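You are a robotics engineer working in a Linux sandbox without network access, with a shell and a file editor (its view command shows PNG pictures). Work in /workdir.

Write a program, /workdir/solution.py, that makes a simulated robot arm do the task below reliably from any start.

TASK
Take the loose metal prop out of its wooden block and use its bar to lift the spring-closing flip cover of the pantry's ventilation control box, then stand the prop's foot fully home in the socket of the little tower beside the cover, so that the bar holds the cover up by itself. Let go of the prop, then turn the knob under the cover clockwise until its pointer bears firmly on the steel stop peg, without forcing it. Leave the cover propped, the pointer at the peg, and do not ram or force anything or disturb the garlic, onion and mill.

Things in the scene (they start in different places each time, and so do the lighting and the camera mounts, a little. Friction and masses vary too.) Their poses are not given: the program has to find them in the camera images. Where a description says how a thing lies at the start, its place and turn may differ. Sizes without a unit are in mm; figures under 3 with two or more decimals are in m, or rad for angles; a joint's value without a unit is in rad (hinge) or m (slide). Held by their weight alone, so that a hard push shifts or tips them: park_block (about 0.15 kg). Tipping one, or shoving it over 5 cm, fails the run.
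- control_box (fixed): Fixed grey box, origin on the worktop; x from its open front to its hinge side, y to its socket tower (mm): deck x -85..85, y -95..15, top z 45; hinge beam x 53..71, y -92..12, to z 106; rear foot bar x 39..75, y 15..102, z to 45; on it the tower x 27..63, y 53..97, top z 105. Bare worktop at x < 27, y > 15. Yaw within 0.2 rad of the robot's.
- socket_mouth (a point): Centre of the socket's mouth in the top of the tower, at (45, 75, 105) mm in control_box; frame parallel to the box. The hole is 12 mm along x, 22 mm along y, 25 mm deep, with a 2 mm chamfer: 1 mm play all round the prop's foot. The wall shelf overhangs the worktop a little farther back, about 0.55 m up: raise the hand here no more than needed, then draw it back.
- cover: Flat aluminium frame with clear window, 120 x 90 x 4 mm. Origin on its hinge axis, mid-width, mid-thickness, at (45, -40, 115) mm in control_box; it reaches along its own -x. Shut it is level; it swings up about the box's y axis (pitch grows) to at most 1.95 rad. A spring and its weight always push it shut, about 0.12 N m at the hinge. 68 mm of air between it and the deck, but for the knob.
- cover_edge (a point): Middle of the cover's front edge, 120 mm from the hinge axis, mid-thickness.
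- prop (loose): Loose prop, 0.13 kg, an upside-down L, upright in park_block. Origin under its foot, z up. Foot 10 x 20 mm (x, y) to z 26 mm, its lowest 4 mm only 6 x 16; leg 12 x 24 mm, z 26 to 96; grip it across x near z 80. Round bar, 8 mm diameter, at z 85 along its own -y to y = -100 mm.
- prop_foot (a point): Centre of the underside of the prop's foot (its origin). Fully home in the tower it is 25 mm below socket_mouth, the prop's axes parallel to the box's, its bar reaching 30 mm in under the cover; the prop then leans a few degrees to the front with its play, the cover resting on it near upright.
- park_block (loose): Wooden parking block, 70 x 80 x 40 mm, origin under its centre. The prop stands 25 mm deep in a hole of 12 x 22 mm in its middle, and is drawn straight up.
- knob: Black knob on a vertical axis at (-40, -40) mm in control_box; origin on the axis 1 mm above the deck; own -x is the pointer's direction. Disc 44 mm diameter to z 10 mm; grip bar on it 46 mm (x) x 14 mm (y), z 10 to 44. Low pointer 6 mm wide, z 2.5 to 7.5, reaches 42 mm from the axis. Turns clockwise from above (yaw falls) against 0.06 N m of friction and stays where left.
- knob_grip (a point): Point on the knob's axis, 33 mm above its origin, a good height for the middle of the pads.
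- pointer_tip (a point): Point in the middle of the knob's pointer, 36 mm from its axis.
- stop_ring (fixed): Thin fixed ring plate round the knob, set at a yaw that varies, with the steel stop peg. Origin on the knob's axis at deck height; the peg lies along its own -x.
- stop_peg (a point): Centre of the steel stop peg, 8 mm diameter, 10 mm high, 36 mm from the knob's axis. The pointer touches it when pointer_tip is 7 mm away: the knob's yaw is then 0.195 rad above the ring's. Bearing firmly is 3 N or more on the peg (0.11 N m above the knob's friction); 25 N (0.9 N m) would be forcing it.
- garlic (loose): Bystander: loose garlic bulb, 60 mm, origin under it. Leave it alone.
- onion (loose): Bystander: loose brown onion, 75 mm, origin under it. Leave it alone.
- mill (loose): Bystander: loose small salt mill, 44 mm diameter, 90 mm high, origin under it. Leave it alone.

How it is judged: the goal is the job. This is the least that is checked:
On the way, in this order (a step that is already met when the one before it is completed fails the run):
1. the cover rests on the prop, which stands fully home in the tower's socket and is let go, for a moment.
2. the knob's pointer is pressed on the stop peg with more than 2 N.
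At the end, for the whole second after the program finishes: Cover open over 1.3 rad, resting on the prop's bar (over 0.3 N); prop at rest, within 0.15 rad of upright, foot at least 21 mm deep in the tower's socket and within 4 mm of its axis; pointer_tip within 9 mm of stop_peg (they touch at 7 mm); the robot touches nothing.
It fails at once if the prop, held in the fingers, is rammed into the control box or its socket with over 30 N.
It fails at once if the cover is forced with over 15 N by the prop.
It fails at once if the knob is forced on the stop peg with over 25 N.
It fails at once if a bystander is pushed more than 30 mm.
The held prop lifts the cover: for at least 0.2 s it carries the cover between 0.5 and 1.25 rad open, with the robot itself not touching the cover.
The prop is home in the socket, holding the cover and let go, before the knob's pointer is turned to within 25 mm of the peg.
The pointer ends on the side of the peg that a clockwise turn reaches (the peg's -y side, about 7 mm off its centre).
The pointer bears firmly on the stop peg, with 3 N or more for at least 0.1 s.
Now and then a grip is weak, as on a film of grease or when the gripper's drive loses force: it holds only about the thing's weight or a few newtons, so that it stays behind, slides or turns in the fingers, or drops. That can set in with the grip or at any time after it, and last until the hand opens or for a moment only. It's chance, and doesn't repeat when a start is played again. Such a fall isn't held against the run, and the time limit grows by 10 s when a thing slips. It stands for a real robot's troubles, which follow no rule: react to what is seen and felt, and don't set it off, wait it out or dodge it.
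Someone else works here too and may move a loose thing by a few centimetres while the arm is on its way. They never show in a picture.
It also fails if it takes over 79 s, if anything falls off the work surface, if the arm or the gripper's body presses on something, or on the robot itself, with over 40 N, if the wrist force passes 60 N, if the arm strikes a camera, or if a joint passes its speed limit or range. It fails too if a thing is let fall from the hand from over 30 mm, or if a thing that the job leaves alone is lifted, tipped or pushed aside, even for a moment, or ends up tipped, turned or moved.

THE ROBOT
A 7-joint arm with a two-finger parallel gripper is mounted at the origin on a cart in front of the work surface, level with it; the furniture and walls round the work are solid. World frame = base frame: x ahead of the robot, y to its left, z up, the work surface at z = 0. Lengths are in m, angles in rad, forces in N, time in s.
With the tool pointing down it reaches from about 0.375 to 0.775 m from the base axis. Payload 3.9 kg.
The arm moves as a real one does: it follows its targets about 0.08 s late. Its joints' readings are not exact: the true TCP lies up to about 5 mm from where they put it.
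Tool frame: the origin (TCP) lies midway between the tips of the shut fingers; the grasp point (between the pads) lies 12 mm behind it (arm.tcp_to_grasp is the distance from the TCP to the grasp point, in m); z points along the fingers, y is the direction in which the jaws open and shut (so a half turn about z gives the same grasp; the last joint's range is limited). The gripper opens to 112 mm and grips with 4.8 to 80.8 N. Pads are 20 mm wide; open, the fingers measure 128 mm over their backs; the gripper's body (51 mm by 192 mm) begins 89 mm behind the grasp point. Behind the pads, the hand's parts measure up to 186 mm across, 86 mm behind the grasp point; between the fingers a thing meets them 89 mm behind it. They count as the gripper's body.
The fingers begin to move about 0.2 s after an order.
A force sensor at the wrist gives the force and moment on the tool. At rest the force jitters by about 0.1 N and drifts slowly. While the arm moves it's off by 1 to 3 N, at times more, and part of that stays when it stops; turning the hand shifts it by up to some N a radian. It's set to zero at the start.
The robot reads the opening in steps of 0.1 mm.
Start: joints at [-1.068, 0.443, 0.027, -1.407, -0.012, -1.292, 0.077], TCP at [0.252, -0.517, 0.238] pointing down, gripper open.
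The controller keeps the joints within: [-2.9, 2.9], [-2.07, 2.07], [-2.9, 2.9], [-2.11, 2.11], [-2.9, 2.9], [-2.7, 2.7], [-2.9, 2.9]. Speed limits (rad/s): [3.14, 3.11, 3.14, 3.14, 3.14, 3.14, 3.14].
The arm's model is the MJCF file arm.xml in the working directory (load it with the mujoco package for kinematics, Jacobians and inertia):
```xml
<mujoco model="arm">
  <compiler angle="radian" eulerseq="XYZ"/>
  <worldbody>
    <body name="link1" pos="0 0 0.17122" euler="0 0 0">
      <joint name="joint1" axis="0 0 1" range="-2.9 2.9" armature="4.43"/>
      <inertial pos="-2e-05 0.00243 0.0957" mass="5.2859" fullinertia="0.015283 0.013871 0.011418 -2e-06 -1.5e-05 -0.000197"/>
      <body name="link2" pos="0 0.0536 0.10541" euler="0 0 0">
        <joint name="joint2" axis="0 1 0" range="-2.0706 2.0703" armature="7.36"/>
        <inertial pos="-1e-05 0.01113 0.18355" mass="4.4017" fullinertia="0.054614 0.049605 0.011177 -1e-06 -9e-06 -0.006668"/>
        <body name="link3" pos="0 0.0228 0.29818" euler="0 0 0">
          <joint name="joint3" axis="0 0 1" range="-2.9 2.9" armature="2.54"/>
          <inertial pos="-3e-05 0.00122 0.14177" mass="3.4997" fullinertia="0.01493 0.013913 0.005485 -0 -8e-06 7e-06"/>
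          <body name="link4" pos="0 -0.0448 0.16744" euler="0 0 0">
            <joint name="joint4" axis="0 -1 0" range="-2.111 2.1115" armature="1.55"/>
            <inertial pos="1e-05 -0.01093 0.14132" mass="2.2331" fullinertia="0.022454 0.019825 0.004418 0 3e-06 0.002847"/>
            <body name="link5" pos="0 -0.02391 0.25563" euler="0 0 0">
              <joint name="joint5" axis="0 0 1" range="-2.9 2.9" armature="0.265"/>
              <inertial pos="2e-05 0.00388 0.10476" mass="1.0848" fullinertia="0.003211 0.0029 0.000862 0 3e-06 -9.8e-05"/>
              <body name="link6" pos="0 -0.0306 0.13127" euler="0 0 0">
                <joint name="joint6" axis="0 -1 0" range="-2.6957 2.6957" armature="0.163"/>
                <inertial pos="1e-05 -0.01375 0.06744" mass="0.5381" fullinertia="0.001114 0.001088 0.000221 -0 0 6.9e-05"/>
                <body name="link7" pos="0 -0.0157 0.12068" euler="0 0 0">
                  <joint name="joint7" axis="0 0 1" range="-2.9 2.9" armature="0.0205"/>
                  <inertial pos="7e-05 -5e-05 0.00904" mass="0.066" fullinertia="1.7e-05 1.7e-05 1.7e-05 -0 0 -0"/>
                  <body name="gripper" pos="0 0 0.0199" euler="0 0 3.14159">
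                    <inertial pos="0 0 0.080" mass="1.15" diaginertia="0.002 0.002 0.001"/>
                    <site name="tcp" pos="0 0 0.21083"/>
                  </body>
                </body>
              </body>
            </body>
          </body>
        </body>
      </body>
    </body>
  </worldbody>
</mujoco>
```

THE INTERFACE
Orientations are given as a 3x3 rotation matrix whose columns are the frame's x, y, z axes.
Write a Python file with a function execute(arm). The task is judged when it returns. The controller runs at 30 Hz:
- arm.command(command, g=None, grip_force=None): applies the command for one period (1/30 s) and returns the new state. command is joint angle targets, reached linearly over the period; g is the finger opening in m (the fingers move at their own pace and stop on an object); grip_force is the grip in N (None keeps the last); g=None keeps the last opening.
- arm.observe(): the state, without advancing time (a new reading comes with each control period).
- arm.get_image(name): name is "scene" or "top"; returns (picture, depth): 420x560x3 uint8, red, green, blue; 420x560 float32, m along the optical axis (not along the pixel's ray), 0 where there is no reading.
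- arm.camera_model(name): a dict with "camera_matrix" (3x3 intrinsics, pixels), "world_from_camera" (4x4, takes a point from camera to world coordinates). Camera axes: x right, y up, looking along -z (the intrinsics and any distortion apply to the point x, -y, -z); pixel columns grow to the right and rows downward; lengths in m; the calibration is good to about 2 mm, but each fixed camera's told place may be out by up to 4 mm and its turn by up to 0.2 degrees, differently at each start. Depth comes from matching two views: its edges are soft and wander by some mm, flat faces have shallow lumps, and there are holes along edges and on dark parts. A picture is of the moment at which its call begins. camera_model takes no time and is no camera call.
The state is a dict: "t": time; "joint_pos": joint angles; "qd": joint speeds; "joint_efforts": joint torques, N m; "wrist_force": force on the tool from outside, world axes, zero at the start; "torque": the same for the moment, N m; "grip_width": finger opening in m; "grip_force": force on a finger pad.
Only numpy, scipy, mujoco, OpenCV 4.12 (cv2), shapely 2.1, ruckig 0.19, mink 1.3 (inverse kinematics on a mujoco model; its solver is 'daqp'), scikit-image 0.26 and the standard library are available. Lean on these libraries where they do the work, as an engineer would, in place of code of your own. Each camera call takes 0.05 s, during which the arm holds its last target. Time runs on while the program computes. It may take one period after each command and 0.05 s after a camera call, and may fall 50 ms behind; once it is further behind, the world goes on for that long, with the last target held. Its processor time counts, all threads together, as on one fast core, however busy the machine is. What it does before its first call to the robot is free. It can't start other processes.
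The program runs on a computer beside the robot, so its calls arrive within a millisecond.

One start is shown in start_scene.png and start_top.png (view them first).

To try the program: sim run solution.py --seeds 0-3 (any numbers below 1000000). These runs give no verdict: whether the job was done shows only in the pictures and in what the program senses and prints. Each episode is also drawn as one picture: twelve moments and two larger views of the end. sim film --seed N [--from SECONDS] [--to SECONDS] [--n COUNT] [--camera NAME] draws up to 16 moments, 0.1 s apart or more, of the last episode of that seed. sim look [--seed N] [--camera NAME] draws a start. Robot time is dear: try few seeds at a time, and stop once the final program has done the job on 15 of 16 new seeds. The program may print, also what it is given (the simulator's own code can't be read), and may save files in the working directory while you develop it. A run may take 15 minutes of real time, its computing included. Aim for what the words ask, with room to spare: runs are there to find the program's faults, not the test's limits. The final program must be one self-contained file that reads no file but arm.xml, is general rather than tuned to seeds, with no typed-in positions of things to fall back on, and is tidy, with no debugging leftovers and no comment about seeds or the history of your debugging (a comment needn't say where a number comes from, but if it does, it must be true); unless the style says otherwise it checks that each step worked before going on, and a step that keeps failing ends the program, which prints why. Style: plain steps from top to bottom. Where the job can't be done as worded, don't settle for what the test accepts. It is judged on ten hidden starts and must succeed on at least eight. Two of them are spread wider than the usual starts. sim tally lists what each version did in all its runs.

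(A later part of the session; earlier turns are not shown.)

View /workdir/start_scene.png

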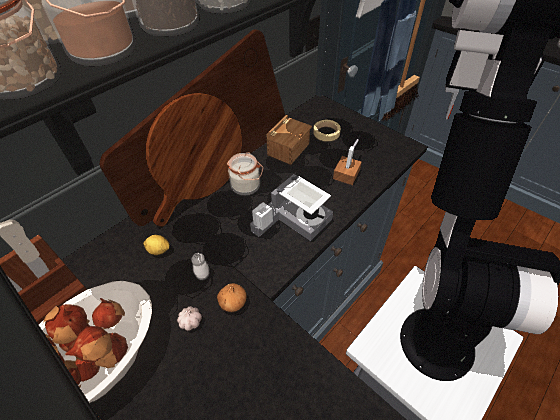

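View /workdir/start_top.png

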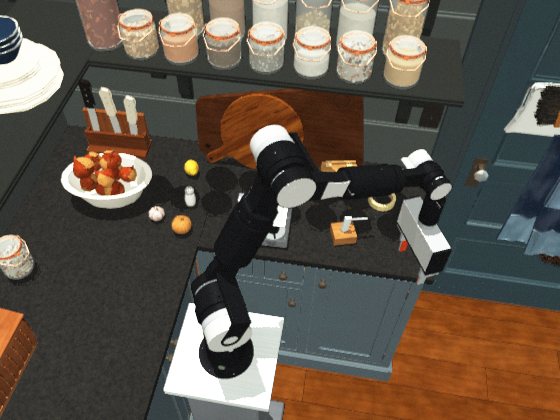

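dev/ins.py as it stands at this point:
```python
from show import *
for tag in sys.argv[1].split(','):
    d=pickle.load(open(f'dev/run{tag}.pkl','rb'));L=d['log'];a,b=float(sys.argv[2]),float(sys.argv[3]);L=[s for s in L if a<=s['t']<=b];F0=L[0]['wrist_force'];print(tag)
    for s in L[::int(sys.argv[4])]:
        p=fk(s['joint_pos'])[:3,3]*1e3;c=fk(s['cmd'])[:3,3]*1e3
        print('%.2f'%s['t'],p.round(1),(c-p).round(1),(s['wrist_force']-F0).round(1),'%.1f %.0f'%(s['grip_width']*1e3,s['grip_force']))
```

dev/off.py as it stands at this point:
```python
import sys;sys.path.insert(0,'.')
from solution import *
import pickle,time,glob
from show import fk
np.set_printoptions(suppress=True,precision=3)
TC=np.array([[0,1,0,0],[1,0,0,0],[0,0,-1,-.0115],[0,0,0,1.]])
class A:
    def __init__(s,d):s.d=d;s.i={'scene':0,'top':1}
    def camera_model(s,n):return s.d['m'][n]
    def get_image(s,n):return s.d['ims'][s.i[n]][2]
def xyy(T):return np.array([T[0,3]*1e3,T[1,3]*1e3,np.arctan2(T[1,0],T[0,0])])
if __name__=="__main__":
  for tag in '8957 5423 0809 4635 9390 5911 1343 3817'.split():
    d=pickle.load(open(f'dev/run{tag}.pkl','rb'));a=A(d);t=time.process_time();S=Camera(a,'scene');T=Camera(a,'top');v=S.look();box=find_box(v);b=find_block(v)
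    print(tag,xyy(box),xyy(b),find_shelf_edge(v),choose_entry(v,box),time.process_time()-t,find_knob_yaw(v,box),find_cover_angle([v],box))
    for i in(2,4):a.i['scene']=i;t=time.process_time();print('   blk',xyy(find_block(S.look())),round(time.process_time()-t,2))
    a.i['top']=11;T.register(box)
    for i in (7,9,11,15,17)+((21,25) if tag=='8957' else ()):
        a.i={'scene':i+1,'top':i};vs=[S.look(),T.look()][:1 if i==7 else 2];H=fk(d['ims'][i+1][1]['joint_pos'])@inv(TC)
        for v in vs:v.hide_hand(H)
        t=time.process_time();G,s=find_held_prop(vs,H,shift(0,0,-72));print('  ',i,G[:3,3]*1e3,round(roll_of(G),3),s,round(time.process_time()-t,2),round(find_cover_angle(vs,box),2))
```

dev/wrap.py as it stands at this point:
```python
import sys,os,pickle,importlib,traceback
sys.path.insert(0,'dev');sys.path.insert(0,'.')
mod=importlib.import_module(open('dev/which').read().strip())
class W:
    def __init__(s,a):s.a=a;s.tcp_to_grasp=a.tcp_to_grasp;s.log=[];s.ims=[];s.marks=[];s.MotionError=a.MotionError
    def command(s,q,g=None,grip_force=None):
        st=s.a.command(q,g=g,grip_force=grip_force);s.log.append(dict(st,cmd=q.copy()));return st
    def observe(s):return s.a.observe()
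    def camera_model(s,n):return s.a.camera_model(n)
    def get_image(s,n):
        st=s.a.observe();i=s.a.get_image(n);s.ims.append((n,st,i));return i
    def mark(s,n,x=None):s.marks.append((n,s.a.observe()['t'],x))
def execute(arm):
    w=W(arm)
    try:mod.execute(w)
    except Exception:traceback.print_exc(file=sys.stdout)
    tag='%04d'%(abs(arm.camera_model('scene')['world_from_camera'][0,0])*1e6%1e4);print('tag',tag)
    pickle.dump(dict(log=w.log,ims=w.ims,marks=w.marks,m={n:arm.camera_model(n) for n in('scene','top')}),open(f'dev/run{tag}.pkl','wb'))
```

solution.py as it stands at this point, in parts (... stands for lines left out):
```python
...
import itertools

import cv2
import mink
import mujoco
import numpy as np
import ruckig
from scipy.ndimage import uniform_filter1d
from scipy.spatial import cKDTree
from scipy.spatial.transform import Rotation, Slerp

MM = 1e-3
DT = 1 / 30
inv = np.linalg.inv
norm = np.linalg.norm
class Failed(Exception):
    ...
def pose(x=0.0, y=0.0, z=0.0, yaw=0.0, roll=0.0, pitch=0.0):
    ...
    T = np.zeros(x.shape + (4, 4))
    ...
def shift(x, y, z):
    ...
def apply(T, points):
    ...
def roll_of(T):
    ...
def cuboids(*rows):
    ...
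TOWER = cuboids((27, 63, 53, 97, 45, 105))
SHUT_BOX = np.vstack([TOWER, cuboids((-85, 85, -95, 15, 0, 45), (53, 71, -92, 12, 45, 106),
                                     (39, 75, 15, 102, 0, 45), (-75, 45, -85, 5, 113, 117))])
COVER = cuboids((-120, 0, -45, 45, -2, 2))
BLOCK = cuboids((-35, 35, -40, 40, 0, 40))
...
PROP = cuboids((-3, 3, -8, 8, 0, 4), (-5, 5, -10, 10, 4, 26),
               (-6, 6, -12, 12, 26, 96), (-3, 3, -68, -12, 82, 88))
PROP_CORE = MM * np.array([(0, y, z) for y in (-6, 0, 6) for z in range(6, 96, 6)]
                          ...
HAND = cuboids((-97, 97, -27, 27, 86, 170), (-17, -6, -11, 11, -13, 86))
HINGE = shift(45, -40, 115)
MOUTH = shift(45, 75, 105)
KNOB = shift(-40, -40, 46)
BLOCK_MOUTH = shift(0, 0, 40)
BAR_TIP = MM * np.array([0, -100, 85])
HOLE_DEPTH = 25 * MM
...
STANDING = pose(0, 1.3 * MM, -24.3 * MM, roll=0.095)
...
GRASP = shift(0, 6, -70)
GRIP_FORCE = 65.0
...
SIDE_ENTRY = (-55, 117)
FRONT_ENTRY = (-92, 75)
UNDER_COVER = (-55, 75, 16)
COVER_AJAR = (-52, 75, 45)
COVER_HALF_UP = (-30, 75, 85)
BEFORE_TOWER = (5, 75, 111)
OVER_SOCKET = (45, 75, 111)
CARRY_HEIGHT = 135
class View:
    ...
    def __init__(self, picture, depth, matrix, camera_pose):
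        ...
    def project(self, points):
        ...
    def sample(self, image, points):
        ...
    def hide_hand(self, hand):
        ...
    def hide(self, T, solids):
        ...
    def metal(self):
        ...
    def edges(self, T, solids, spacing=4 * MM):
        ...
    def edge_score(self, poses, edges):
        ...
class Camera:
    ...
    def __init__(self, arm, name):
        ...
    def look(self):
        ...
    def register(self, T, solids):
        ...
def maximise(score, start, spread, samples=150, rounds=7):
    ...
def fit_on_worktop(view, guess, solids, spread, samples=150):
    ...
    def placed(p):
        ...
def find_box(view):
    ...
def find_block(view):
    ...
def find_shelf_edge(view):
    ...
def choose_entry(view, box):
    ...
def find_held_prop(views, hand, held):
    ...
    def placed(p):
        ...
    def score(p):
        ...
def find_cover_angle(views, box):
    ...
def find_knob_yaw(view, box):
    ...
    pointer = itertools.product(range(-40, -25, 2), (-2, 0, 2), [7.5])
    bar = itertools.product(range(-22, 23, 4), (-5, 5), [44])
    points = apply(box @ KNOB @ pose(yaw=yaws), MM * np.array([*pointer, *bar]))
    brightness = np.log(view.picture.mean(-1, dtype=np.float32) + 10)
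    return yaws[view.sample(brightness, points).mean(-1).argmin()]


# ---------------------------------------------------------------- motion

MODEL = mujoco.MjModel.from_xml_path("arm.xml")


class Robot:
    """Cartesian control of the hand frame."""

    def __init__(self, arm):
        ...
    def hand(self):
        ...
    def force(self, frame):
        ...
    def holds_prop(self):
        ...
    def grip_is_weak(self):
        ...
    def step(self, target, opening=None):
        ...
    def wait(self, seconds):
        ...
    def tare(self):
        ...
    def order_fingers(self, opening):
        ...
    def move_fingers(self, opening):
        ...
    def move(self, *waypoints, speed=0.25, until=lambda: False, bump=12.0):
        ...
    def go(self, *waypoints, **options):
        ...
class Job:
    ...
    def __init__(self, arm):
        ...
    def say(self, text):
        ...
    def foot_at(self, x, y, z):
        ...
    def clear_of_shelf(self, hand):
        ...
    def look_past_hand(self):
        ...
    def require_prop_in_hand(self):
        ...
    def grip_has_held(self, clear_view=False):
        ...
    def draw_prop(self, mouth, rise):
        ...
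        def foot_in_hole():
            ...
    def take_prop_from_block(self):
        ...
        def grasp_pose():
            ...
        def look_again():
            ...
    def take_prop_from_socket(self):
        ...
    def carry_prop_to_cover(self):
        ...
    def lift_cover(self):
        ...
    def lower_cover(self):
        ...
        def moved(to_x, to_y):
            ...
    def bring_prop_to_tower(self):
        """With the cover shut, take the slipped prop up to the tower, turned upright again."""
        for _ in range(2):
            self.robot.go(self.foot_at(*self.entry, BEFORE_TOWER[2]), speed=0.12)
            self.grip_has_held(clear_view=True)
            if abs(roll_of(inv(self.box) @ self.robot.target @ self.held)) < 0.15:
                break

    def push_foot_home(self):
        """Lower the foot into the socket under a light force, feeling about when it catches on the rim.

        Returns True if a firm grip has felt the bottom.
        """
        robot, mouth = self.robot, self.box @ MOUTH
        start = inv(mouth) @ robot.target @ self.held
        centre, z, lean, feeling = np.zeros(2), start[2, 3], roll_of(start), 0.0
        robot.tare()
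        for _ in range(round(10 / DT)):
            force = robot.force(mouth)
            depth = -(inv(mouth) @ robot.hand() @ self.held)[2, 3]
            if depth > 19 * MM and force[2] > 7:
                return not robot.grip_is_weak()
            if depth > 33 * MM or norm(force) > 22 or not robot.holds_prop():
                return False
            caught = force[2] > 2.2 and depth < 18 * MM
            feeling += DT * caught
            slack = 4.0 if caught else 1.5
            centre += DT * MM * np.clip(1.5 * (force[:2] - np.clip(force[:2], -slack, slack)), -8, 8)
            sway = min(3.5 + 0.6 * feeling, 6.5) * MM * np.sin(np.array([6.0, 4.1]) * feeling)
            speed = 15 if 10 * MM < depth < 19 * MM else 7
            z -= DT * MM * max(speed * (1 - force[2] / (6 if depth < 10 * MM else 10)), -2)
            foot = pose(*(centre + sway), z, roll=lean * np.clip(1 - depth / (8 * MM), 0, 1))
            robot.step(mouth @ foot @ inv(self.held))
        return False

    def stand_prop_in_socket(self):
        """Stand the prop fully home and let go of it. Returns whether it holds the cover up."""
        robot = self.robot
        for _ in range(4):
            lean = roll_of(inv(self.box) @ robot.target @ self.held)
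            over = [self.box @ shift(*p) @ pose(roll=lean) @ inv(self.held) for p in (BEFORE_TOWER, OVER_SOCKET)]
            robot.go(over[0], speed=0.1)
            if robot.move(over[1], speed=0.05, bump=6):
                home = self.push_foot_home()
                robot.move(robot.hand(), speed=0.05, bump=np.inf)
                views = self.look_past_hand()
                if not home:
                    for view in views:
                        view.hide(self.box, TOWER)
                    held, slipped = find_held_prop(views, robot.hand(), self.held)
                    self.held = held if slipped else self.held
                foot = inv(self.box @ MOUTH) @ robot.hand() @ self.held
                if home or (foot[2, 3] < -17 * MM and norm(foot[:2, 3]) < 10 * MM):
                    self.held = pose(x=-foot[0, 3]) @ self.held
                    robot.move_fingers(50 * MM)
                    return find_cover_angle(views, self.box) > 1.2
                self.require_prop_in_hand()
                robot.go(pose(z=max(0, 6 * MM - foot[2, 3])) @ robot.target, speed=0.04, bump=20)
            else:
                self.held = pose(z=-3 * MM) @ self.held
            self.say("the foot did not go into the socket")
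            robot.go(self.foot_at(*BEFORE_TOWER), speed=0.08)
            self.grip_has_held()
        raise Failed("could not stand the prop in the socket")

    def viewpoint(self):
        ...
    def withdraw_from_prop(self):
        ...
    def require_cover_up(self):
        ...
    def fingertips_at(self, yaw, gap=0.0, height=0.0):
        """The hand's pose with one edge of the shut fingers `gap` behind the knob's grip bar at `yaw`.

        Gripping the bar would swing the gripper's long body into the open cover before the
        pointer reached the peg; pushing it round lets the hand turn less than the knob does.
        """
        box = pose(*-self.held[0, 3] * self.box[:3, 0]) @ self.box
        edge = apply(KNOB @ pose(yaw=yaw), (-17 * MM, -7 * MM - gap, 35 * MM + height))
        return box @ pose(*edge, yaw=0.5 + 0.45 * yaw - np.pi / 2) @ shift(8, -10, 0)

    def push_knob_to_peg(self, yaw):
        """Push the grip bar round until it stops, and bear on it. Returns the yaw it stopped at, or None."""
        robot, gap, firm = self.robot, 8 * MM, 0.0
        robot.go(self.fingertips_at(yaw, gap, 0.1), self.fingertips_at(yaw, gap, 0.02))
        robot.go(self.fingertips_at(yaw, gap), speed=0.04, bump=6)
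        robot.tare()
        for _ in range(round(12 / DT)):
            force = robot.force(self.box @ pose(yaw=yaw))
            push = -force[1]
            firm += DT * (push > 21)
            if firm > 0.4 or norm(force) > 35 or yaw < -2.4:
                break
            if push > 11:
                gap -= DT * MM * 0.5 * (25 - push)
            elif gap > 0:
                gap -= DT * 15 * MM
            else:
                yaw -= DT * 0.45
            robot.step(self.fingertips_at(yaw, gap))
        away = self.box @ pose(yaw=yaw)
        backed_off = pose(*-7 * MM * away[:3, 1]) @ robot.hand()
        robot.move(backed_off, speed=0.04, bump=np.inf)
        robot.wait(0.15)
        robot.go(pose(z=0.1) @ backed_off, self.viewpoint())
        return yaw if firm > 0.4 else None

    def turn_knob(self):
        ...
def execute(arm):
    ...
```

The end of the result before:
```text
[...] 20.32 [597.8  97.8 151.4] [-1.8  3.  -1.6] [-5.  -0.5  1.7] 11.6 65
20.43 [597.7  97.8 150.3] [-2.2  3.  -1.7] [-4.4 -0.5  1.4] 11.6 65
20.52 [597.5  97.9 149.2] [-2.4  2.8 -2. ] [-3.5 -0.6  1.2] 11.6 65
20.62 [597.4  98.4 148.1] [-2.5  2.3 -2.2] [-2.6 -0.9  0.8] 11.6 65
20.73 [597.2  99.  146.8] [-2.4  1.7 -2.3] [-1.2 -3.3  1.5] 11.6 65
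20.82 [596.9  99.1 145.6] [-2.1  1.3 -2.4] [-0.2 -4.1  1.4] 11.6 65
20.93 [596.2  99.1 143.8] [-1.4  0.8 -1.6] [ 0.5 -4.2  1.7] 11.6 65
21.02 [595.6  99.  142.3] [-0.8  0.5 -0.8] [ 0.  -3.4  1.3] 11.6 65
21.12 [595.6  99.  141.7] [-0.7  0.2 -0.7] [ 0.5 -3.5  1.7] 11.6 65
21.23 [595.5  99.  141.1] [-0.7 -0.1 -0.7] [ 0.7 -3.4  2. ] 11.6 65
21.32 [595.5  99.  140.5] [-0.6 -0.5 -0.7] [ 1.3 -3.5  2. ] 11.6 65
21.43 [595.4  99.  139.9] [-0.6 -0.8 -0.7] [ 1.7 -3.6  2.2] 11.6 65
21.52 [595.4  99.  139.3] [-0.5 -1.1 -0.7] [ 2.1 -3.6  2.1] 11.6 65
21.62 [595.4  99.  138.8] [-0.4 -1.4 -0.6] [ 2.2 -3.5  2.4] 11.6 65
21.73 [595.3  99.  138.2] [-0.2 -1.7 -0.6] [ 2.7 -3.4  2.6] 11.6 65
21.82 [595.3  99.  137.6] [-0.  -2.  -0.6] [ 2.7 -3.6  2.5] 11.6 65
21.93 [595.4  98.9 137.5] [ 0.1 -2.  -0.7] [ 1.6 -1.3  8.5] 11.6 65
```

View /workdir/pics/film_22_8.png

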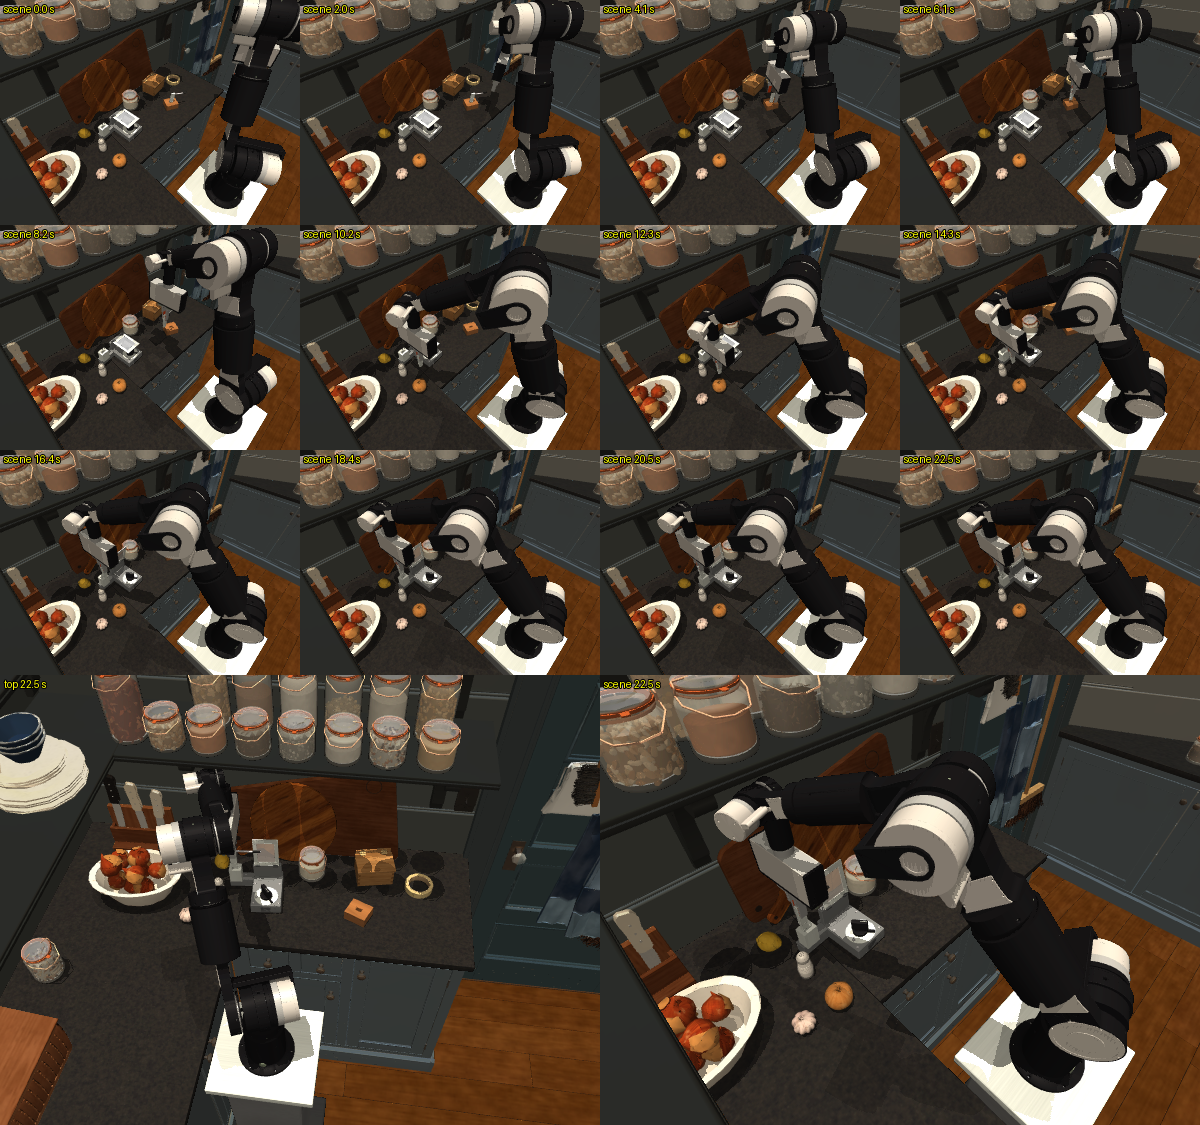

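```bash
cd /workdir; cat > dev/ed.py <<'E'
class Ed:
    def __init__(s):s.s=open('solution.py').read()
    def rep(s,a,b):
        assert s.s.count(a)==1,(s.s.count(a),a)
        s.s=s.s.replace(a,b)
    def between(s,a,b,t):
        i=s.s.index(a);j=s.s.index(b,i);s.s=s.s[:i]+t+s.s[j:]
    def save(s):open('solution.py','w').write(s.s)
E
python - <<'E'
import sys;sys.path.insert(0,'dev')
from ed import Ed
e=Ed()
e.rep("import uniform_filter1d","import uniform_filter, uniform_filter1d")
e.rep('''# ---------------------------------------------------------------- motion
''','''# ---------------------------------------------------------------- touch

class SocketBelief:
    """Where the socket may really be, in mm from where it was seen, narrowed down by touch.

    How deep the stepped foot sinks before it catches tells how far off centre it is.
    """

    def __init__(self):
        self.x, self.y, self.z = np.meshgrid(*[np.arange(-10, 10.1, 0.5)] * 3, indexing="ij")
        self.weight = (1 + (self.x ** 2 + self.y ** 2) / 12) ** -3 * (1 + self.z ** 2 / 25) ** -3

    def caught_at(self, x, y, z):
        off = np.maximum(abs(x - self.x), abs(y - self.y))
        depth = np.select([off < 0.8, off < 3, off < 5], [25, 7 - off, 5 - off], 0)
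        self.weight *= 0.01 + np.exp(-0.5 * ((self.z - depth - z) / 0.5) ** 2)

    def best_aim(self):
        best = uniform_filter(self.weight.sum(-1), 3).argmax()
        return np.array([self.x[..., 0].flat[best], self.y[..., 0].flat[best]]) * MM


# ---------------------------------------------------------------- motion
''')
e.between("    def push_foot_home","    def stand_prop",'''    def foot_in_mouth_frame(self):
        return (inv(self.box @ MOUTH) @ self.robot.hand() @ self.held)[:3, 3]

    def lower_foot(self, aim, z, lean):
        """Lower the foot under a light force, giving way sideways. True if it was stopped by a contact."""
        robot, mouth = self.robot, self.box @ MOUTH
        aim, free_force, stalled = np.array(aim), 0.0, 0.0
        for _ in range(round(7 / DT)):
            force, depth = robot.force(mouth), -self.foot_in_mouth_frame()[2]
            pressure, inside = force[2] - free_force, depth > 12 * MM
            if pressure < 1:
                free_force += 0.1 * pressure
            stalled = stalled + DT if pressure > (5 if inside else 2) else 0
            if stalled > 0.25 or norm(force) > 16:
                return True
            if depth > 33 * MM or not robot.holds_prop():
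                break
            aim += DT * MM * np.clip(force[:2] - np.clip(force[:2], -2, 2), -4, 4)
            speed = 16 if 9 * MM < depth < 19 * MM else 8
            z -= DT * MM * speed * max(1 - pressure / (9 if inside else 6), 0)
            foot = pose(*aim, z, roll=lean * np.clip(1 - depth / (8 * MM), 0, 1))
            robot.step(mouth @ foot @ inv(self.held))
        return False

    def push_foot_home(self, lean):
        """Feel the foot into the socket. True if a firm grip has felt the bottom.

        A caught foot is lifted and lowered afresh, not dragged: the joints stick unevenly when
        they reverse, which under load would jam it. The sideways swing frees them.
        """
        robot, belief, aim, above = self.robot, SocketBelief(), np.zeros(2), 6 * MM
        robot.tare()
        for _ in range(8):
            stopped = self.lower_foot(aim, above, lean)
            x, y, z = self.foot_in_mouth_frame()
            if not stopped or z < -12 * MM:
                return stopped and z < -19 * MM and not robot.grip_is_weak()
            belief.caught_at(x / MM, y / MM, z / MM)
            aim = belief.best_aim()
            self.say("the foot caught %.1f mm down; aiming at %s mm" % (-z / MM, aim / MM))
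            hop = [(x, y, above), (aim[0], aim[1] - 9 * MM, above), (*aim, above)]
            robot.move(*(self.box @ MOUTH @ pose(*p, roll=lean) @ inv(self.held) for p in hop),
                       speed=0.05, bump=np.inf)
        return False

''')
e.rep("self.push_foot_home()","self.push_foot_home(lean)")
e.rep('''                foot = inv(self.box @ MOUTH) @ robot.hand() @ self.held
                if home or (foot[2, 3] < -17 * MM and norm(foot[:2, 3]) < 10 * MM):
                    self.held = pose(x=-foot[0, 3]) @ self.held''','''                foot = self.foot_in_mouth_frame()
                if home or (foot[2] < -17 * MM and norm(foot[:2]) < 10 * MM):
                    self.held = pose(x=-foot[0]) @ self.held''')
e.rep("robot.go(pose(z=max(0, 6 * MM - foot[2, 3])) @ robot.target, speed=0.04, bump=20)","robot.go(pose(z=max(0, 6 * MM - foot[2])) @ robot.target, speed=0.04, bump=22)")
e.save()
E
python dev/ins.py 0809 27.8 35 4; sim run dev/wrap.py --seeds 1,8,5,7
```

```text
0809
27.82 [424.7 -37.8  85.4] [-0.9  0.  -3.8] [0. 0. 0.] 0.4 0
27.95 [424.  -37.7  79.4] [-0.3 -0.1 -3.1] [-0.   0.6 -0. ] 0.4 0
28.08 [423.9 -37.8  73.8] [-0.2  0.  -2.3] [ 0.2 -0.1  0.7] 0.4 0
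28.22 [423.9 -37.9  70.1] [-0.2  0.1 -0.6] [ 0.5 -1.3  1.5] 0.4 1
28.35 [423.9 -37.9  69.4] [-0.2  0.1  0.1] [ 0.5 -1.3  2. ] 0.4 1
28.48 [423.9 -37.9  69.4] [-0.1  0.1  0.1] [ 0.5 -1.2  2.2] 0.4 1
28.62 [423.9 -37.9  69.4] [-0.3  0.6  0.1] [ 0.9 -1.3  2.2] 0.4 1
28.75 [423.6 -37.3  69.2] [-0.6  1.9  0.3] [ 0.6 -6.5  8.1] 0.4 4
28.88 [422.3 -35.7  68.7] [0.  2.2 0.8] [-0.4 -7.2  8.2] 0.4 4
29.02 [420.9 -33.8  68.1] [0.7 2.2 1.4] [-0.9 -6.8  8.3] 0.4 4
29.15 [419.9 -31.9  67.5] [1.  1.9 2. ] [-1.  -6.3  8.4] 0.4 3
29.28 [419.  -30.5  66.8] [0.9 1.5 2.7] [-0.1 -4.7  5.4] 0.4 3
29.42 [418.1 -29.4  66.3] [0.8 1.4 3.2] [ 1.3 -4.4  3.8] 0.4 2
29.55 [417.3 -28.2  67.1] [0.8 1.3 2.4] [ 1.6 -3.9 -2.4] 0.4 2
29.68 [416.4 -27.1  68.2] [0.9 1.3 1.3] [ 0.1 -3.9 -3.5] 0.4 2
29.82 [415.8 -25.9  68.9] [0.6 1.3 0.6] [-0.6 -4.1 -4.1] 0.4 2
29.95 [415.4 -24.5  69.2] [0.3 1.1 0.3] [-0.9 -4.6 -3.8] 0.4 2
30.08 [415.1 -23.1  69.4] [-0.   0.9  0.1] [-0.5 -4.4 -3.8] 0.4 2
30.22 [414.9 -21.8  69.5] [-0.3  0.8 -0. ] [-0.3 -3.7 -3.1] 0.4 2
30.35 [414.6 -20.5  69.7] [-0.6  0.8 -0.2] [ 0.1 -4.2 -1.8] 0.4 2
30.48 [414.2 -19.1  69.7] [-0.6  0.7 -0.2] [-0.1 -4.4 -0.3] 0.4 2
30.62 [414.2 -17.8  69.7] [-0.9  0.7 -0.2] [ 0.  -4.4 -0.3] 0.4 2
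30.75 [414.2 -16.5  69.7] [-1.1  0.7 -0.2] [ 0.2 -4.2  0.1] 0.4 1
30.88 [414.2 -15.1  69.7] [-1.4  0.6 -0.2] [-0.  -4.3 -0.2] 0.4 1
31.02 [413.6 -13.7  69.7] [-1.   0.5 -0.1] [-0.3 -3.9 -0. ] 0.4 1
31.15 [413.2 -12.4  69.7] [-0.5  0.6 -0.1] [-0.1 -3.5  0. ] 0.4 1
31.28 [412.5 -11.2  69.5] [0.1 0.7 0. ] [-0.3 -3.6 -0.1] 0.4 1
31.42 [412.5  -9.9  69.5] [0.2 0.7 0. ] [-0.7 -3.6  0.2] 0.4 1
31.55 [412.5  -8.6  69.5] [0.3 0.7 0. ] [-0.8 -3.3 -0.6] 0.4 1
31.68 [412.5  -7.3  69.5] [0.5 0.6 0. ] [-0.5 -3.4  0.1] 0.4 1
31.82 [412.5  -6.   69.5] [0.8 0.6 0. ] [-0.3 -3.3 -0. ] 0.4 1
31.95 [412.5  -4.7  69.5] [1.1 0.5 0. ] [-1.  -3.1 -0.3] 0.4 1
32.08 [412.5  -3.4  69.5] [1.4 0.4 0. ] [-0.8 -3.1 -0.5] 0.4 1
32.22 [412.5  -2.1  69.5] [1.9 0.3 0. ] [-1.2 -2.  -0. ] 0.4 1
32.35 [413.   -1.   69.5] [1.9 0.3 0. ] [-1.2 -1.8  0. ] 0.4 1
32.48 [413.2   0.1  69.5] [2.3 0.3 0. ] [-1.6 -2.2  0.1] 0.4 1
32.62 [413.8   1.2  69.7] [ 2.3  0.3 -0.2] [-2.5 -1.8 -2.6] 0.4 1
32.75 [415.5   2.4  70.4] [ 1.3  0.  -0.9] [-3.2  0.  -3.8] 0.4 2
32.88 [416.8   3.3  70.1] [ 0.8  0.  -0.6] [-8.2  0.5  1.9] 0.4 4
33.02 [416.7   3.8  70. ] [ 1.6  0.4 -0.5] [-10.3  -1.9   6.8] 0.4 5
33.15 [416.7   4.1  69.9] [ 2.5  0.4 -0.4] [-12.1  -3.6   8.8] 0.4 6
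33.28 [416.8   4.1  69.9] [ 3.2  0.5 -0.4] [-14.   -2.8  10.5] 0.4 7
33.42 [416.8   4.1  69.9] [ 3.8  0.6 -0.4] [-15.5  -2.7  12.8] 0.4 8
33.55 [416.9   4.1  69.8] [ 4.3  0.7 -0.3] [-16.9  -2.3  14.5] 0.4 8
33.68 [416.9   4.1  69.8] [ 4.7  0.7 -0.3] [-18.2  -2.5  15.8] 0.4 9
33.82 [416.9   4.1  69.8] [ 5.1  0.8 -0.3] [-19.1  -2.3  16.9] 0.4 9
33.95 [416.9   4.1  69.8] [ 5.4  0.8 -0.3] [-19.9  -2.4  18. ] 0.4 10
34.08 [417.    4.2  69.8] [ 5.6  0.8 -0.3] [-20.3  -1.4  17.4] 0.4 10
34.22 [417.    4.2  69.8] [ 5.9  0.9 -0.3] [-21.   -0.9  18.8] 0.4 11
34.35 [417.    4.2  69.8] [ 6.1  0.9 -0.3] [-21.7  -1.   19.6] 0.4 11
34.48 [417.    4.2  69.8] [ 6.3  0.9 -0.3] [-22.1  -1.   20.1] 0.4 11
34.62 [417.    4.2  69.8] [ 6.1  0.9 -0.3] [-22.4  -0.9  20.5] 0.4 11
34.75 [417.    4.2  69.8] [ 3.6  0.5 -0.2] [-22.2  -0.9  20.5] 0.4 11
34.88 [416.7   4.2  69.6] [-1.2 -0.2  0.1] [-13.6   0.   14.7] 0.4 7
seed 1: ran (40.28 s, 2.09 s of it while the program computed)
  peaks (forces smoothed over 0.04 s; joint_speed as a share of its limit): {'wrist_N': 27.88, 'joint_speed': 0.53}
  printed:
      5.8 s  the grip does not hold (10 N); letting go to grip again
     28.0 s  the cover stands at 1.50 rad
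     38.5 s  the knob went from 0.35 to -1.15 rad
     38.9 s  the cover stands at 1.47 rad
     38.9 s  done
    tag 1343
seed 8: ran (42.98 s, 2.06 s of it while the program computed)
  peaks (forces smoothed over 0.04 s; joint_speed as a share of its limit): {'wrist_N': 22.9, 'joint_speed': 0.52}
  printed:
     19.1 s  the foot caught 5.8 mm down; aiming at [1.5 0. ] mm
     21.7 s  the foot caught 5.6 mm down; aiming at [ 0.5 -1.5] mm
     30.9 s  the cover stands at 1.50 rad
     41.2 s  the knob went from 0.52 to -1.15 rad
     41.6 s  the cover stands at 1.47 rad
     41.6 s  done
    tag 2155
seed 5: ran (43.82 s, 2.1 s of it while the program computed)
  peaks (forces smoothed over 0.04 s; joint_speed as a share of its limit): {'wrist_N': 30.38, 'joint_speed': 0.53}
  printed:
     19.4 s  the foot caught 5.8 mm down; aiming at [1.5 0. ] mm
     22.1 s  the foot caught 5.7 mm down; aiming at [ 0.5 -1.5] mm
     31.2 s  the cover stands at 1.47 rad
     42.1 s  the knob went from 0.57 to -1.28 rad
     42.5 s  the cover stands at 1.47 rad
     42.5 s  done
    tag 5423
seed 7: ran (37.58 s, 2.16 s of it while the program computed)
  peaks (forces smoothed over 0.04 s; joint_speed as a share of its limit): {'wrist_N': 27.83, 'joint_speed': 0.54}
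  printed:
     25.7 s  the cover stands at 1.47 rad
     35.8 s  the knob went from 0.30 to -0.96 rad
     36.2 s  the cover stands at 1.47 rad
     36.2 s  done
    tag 5911
seed 1 drawn, picture: /workdir/pics/film_26_1.png
seed 5 drawn, picture: /workdir/pics/film_26_5.png
seed 7 drawn, picture: /workdir/pics/film_26_7.png
seed 8 drawn, picture: /workdir/pics/film_26_8.png
4 run
```

```bash
cd /workdir; cat > dev/end.py <<'E'
from off import *
R=[]
for tag in sys.argv[1:]:
    d=pickle.load(open(f'dev/run{tag}.pkl','rb'));a=A(d);S=Camera(a,'scene');box=find_box(S.look())
    idx=[i for i,x in enumerate(d['ims']) if x[0]=='scene'];row=[]
    g=np.stack(np.meshgrid(np.arange(55,-55,-.4),np.arange(55,-55,-.4),[53],indexing='ij'),-1)[:,:,0]*MM+[-.04,-.04,0]
    for i in(idx[-3],idx[-1]):
        a.i['scene']=i;v=S.look();I=cv2.remap(v.picture[...,::-1].copy(),v.project(apply(box,g)),None,cv2.INTER_CUBIC);row.append(I)
    u,w=v.project(apply(box,[0,10e-3,.11]));row.append(cv2.resize(cv2.getRectSubPix(v.picture[...,::-1].copy(),(110,110),(float(u),float(w))),(275,275),interpolation=cv2.INTER_CUBIC))
    cv2.putText(row[0],tag,(5,20),0,.7,(0,255,255),2);R.append(np.hstack(row))
if len(R)%2:R.append(R[0]*0)
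cv2.imwrite('dev/a.png',np.vstack([np.hstack(R[i:i+2]) for i in range(0,len(R),2)]))
E
python dev/end.py 0809 3817 1343 2155 5423 5911
python - <<'E'
import sys;sys.path.insert(0,'dev')
from ed import Ed
e=Ed()
e.rep("35 * MM + height","39 * MM + height")
e.rep("self.robot, 8 * MM, 0.0","self.robot, 12 * MM, 0.0")
e.rep("push > 21","push > 19");e.rep("0.5 * (25 - push)","0.6 * (23 - push)");e.rep("norm(force) > 35","norm(force) > 38")
e.save()
s=open('dev/wrap.py').read()
s=s.replace("        st=s.a.command(","""        t=s.a.observe()['t'];f=s.fault
        if f and t>f[1]:
            if f[0]=='weak':
                if g is not None and g>.02:s.fault=None
                else:grip_force=4.8
            else:
                s.n+=1
                if s.n<=f[2]:g=.0125
                else:g=0;s.fault=None
        st=s.a.command(""").replace("    w=W(arm)\n","    w=W(arm);w.n=0;tag='%04d'%(abs(arm.camera_model('scene')['world_from_camera'][0,0])*1e6%1e4);w.fault=eval(open('dev/faults').read()).get(tag);print('fault',w.fault)\n")
open('dev/wrap.py','w').write(s)
E
echo "{'1343':('weak',8.5),'0809':('weak',14.3),'3817':('open',8.5,1),'4635':('open',13.7,1)}" > dev/faults; sim run dev/wrap.py --seeds 1-4
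```

View /workdir/dev/a.png

```text
seed 1: ran (54.17 s, 3.43 s of it while the program computed)
  peaks (forces smoothed over 0.04 s; joint_speed as a share of its limit): {'wrist_N': 26.79, 'joint_speed': 0.53}
  printed:
    fault ('weak', 8.5)
     10.7 s  the grip gave: 5 N, the prop has rolled 0.00 rad
     11.9 s  the grip gave: 5 N, the prop has rolled 0.00 rad
     32.9 s  the foot caught 4.6 mm down; aiming at [-1.5  0. ] mm
     41.9 s  the cover stands at 1.47 rad
     52.4 s  the knob went from 0.35 to -1.15 rad
     52.8 s  the cover stands at 1.47 rad
     52.8 s  done
    tag 1343
seed 2: ran (67.67 s, 4.5 s of it while the program computed)
  peaks (forces smoothed over 0.04 s; joint_speed as a share of its limit): {'wrist_N': 28.03, 'joint_speed': 0.54}
  printed:
    fault ('weak', 14.3)
     15.1 s  the grip gave: 5 N, the prop has rolled 0.00 rad
     17.5 s  the grip gave: 5 N, the prop has rolled 0.54 rad
     19.5 s  the grip gave: 5 N, the prop has rolled 0.58 rad
     23.5 s  the foot caught 4.2 mm down; aiming at [0.  0.5] mm
     43.7 s  the foot caught 5.0 mm down; aiming at [-1.5  0. ] mm
     45.8 s  the foot caught 1.2 mm down; aiming at [2.5 0. ] mm
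     54.8 s  the cover stands at 1.50 rad
     65.9 s  the knob went from 0.46 to -1.26 rad
     66.3 s  the cover stands at 1.50 rad
     66.3 s  done
    tag 0809
seed 3: stopped at 13.80 s: the force at the wrist passed 60 N (13.8 s, 1.13 s of it while the program computed)
  peaks (forces smoothed over 0.04 s; joint_speed as a share of its limit): {'wrist_N': 61.61, 'joint_speed': 0.44}
  printed:
    fault ('open', 8.5, 1)
      5.5 s  the grip does not hold (25 N); letting go to grip again
      8.3 s  the grip does not hold (2 N); letting go to grip again
seed 4: ran (58.27 s, 4.1 s of it while the program computed)
  peaks (forces smoothed over 0.04 s; joint_speed as a share of its limit): {'wrist_N': 28.07, 'joint_speed': 0.53}
  printed:
    fault ('open', 13.7, 1)
     46.6 s  the cover stands at 1.47 rad
     56.5 s  the knob went from 0.26 to -1.22 rad
     56.9 s  the cover stands at 1.47 rad
     56.9 s  done
    tag 4635
seed 1 drawn, picture: /workdir/pics/film_30_1.png
seed 2 drawn, picture: /workdir/pics/film_30_2.png
seed 3 drawn, picture: /workdir/pics/film_30_3.png
seed 4 drawn, picture: /workdir/pics/film_30_4.png
4 run
```

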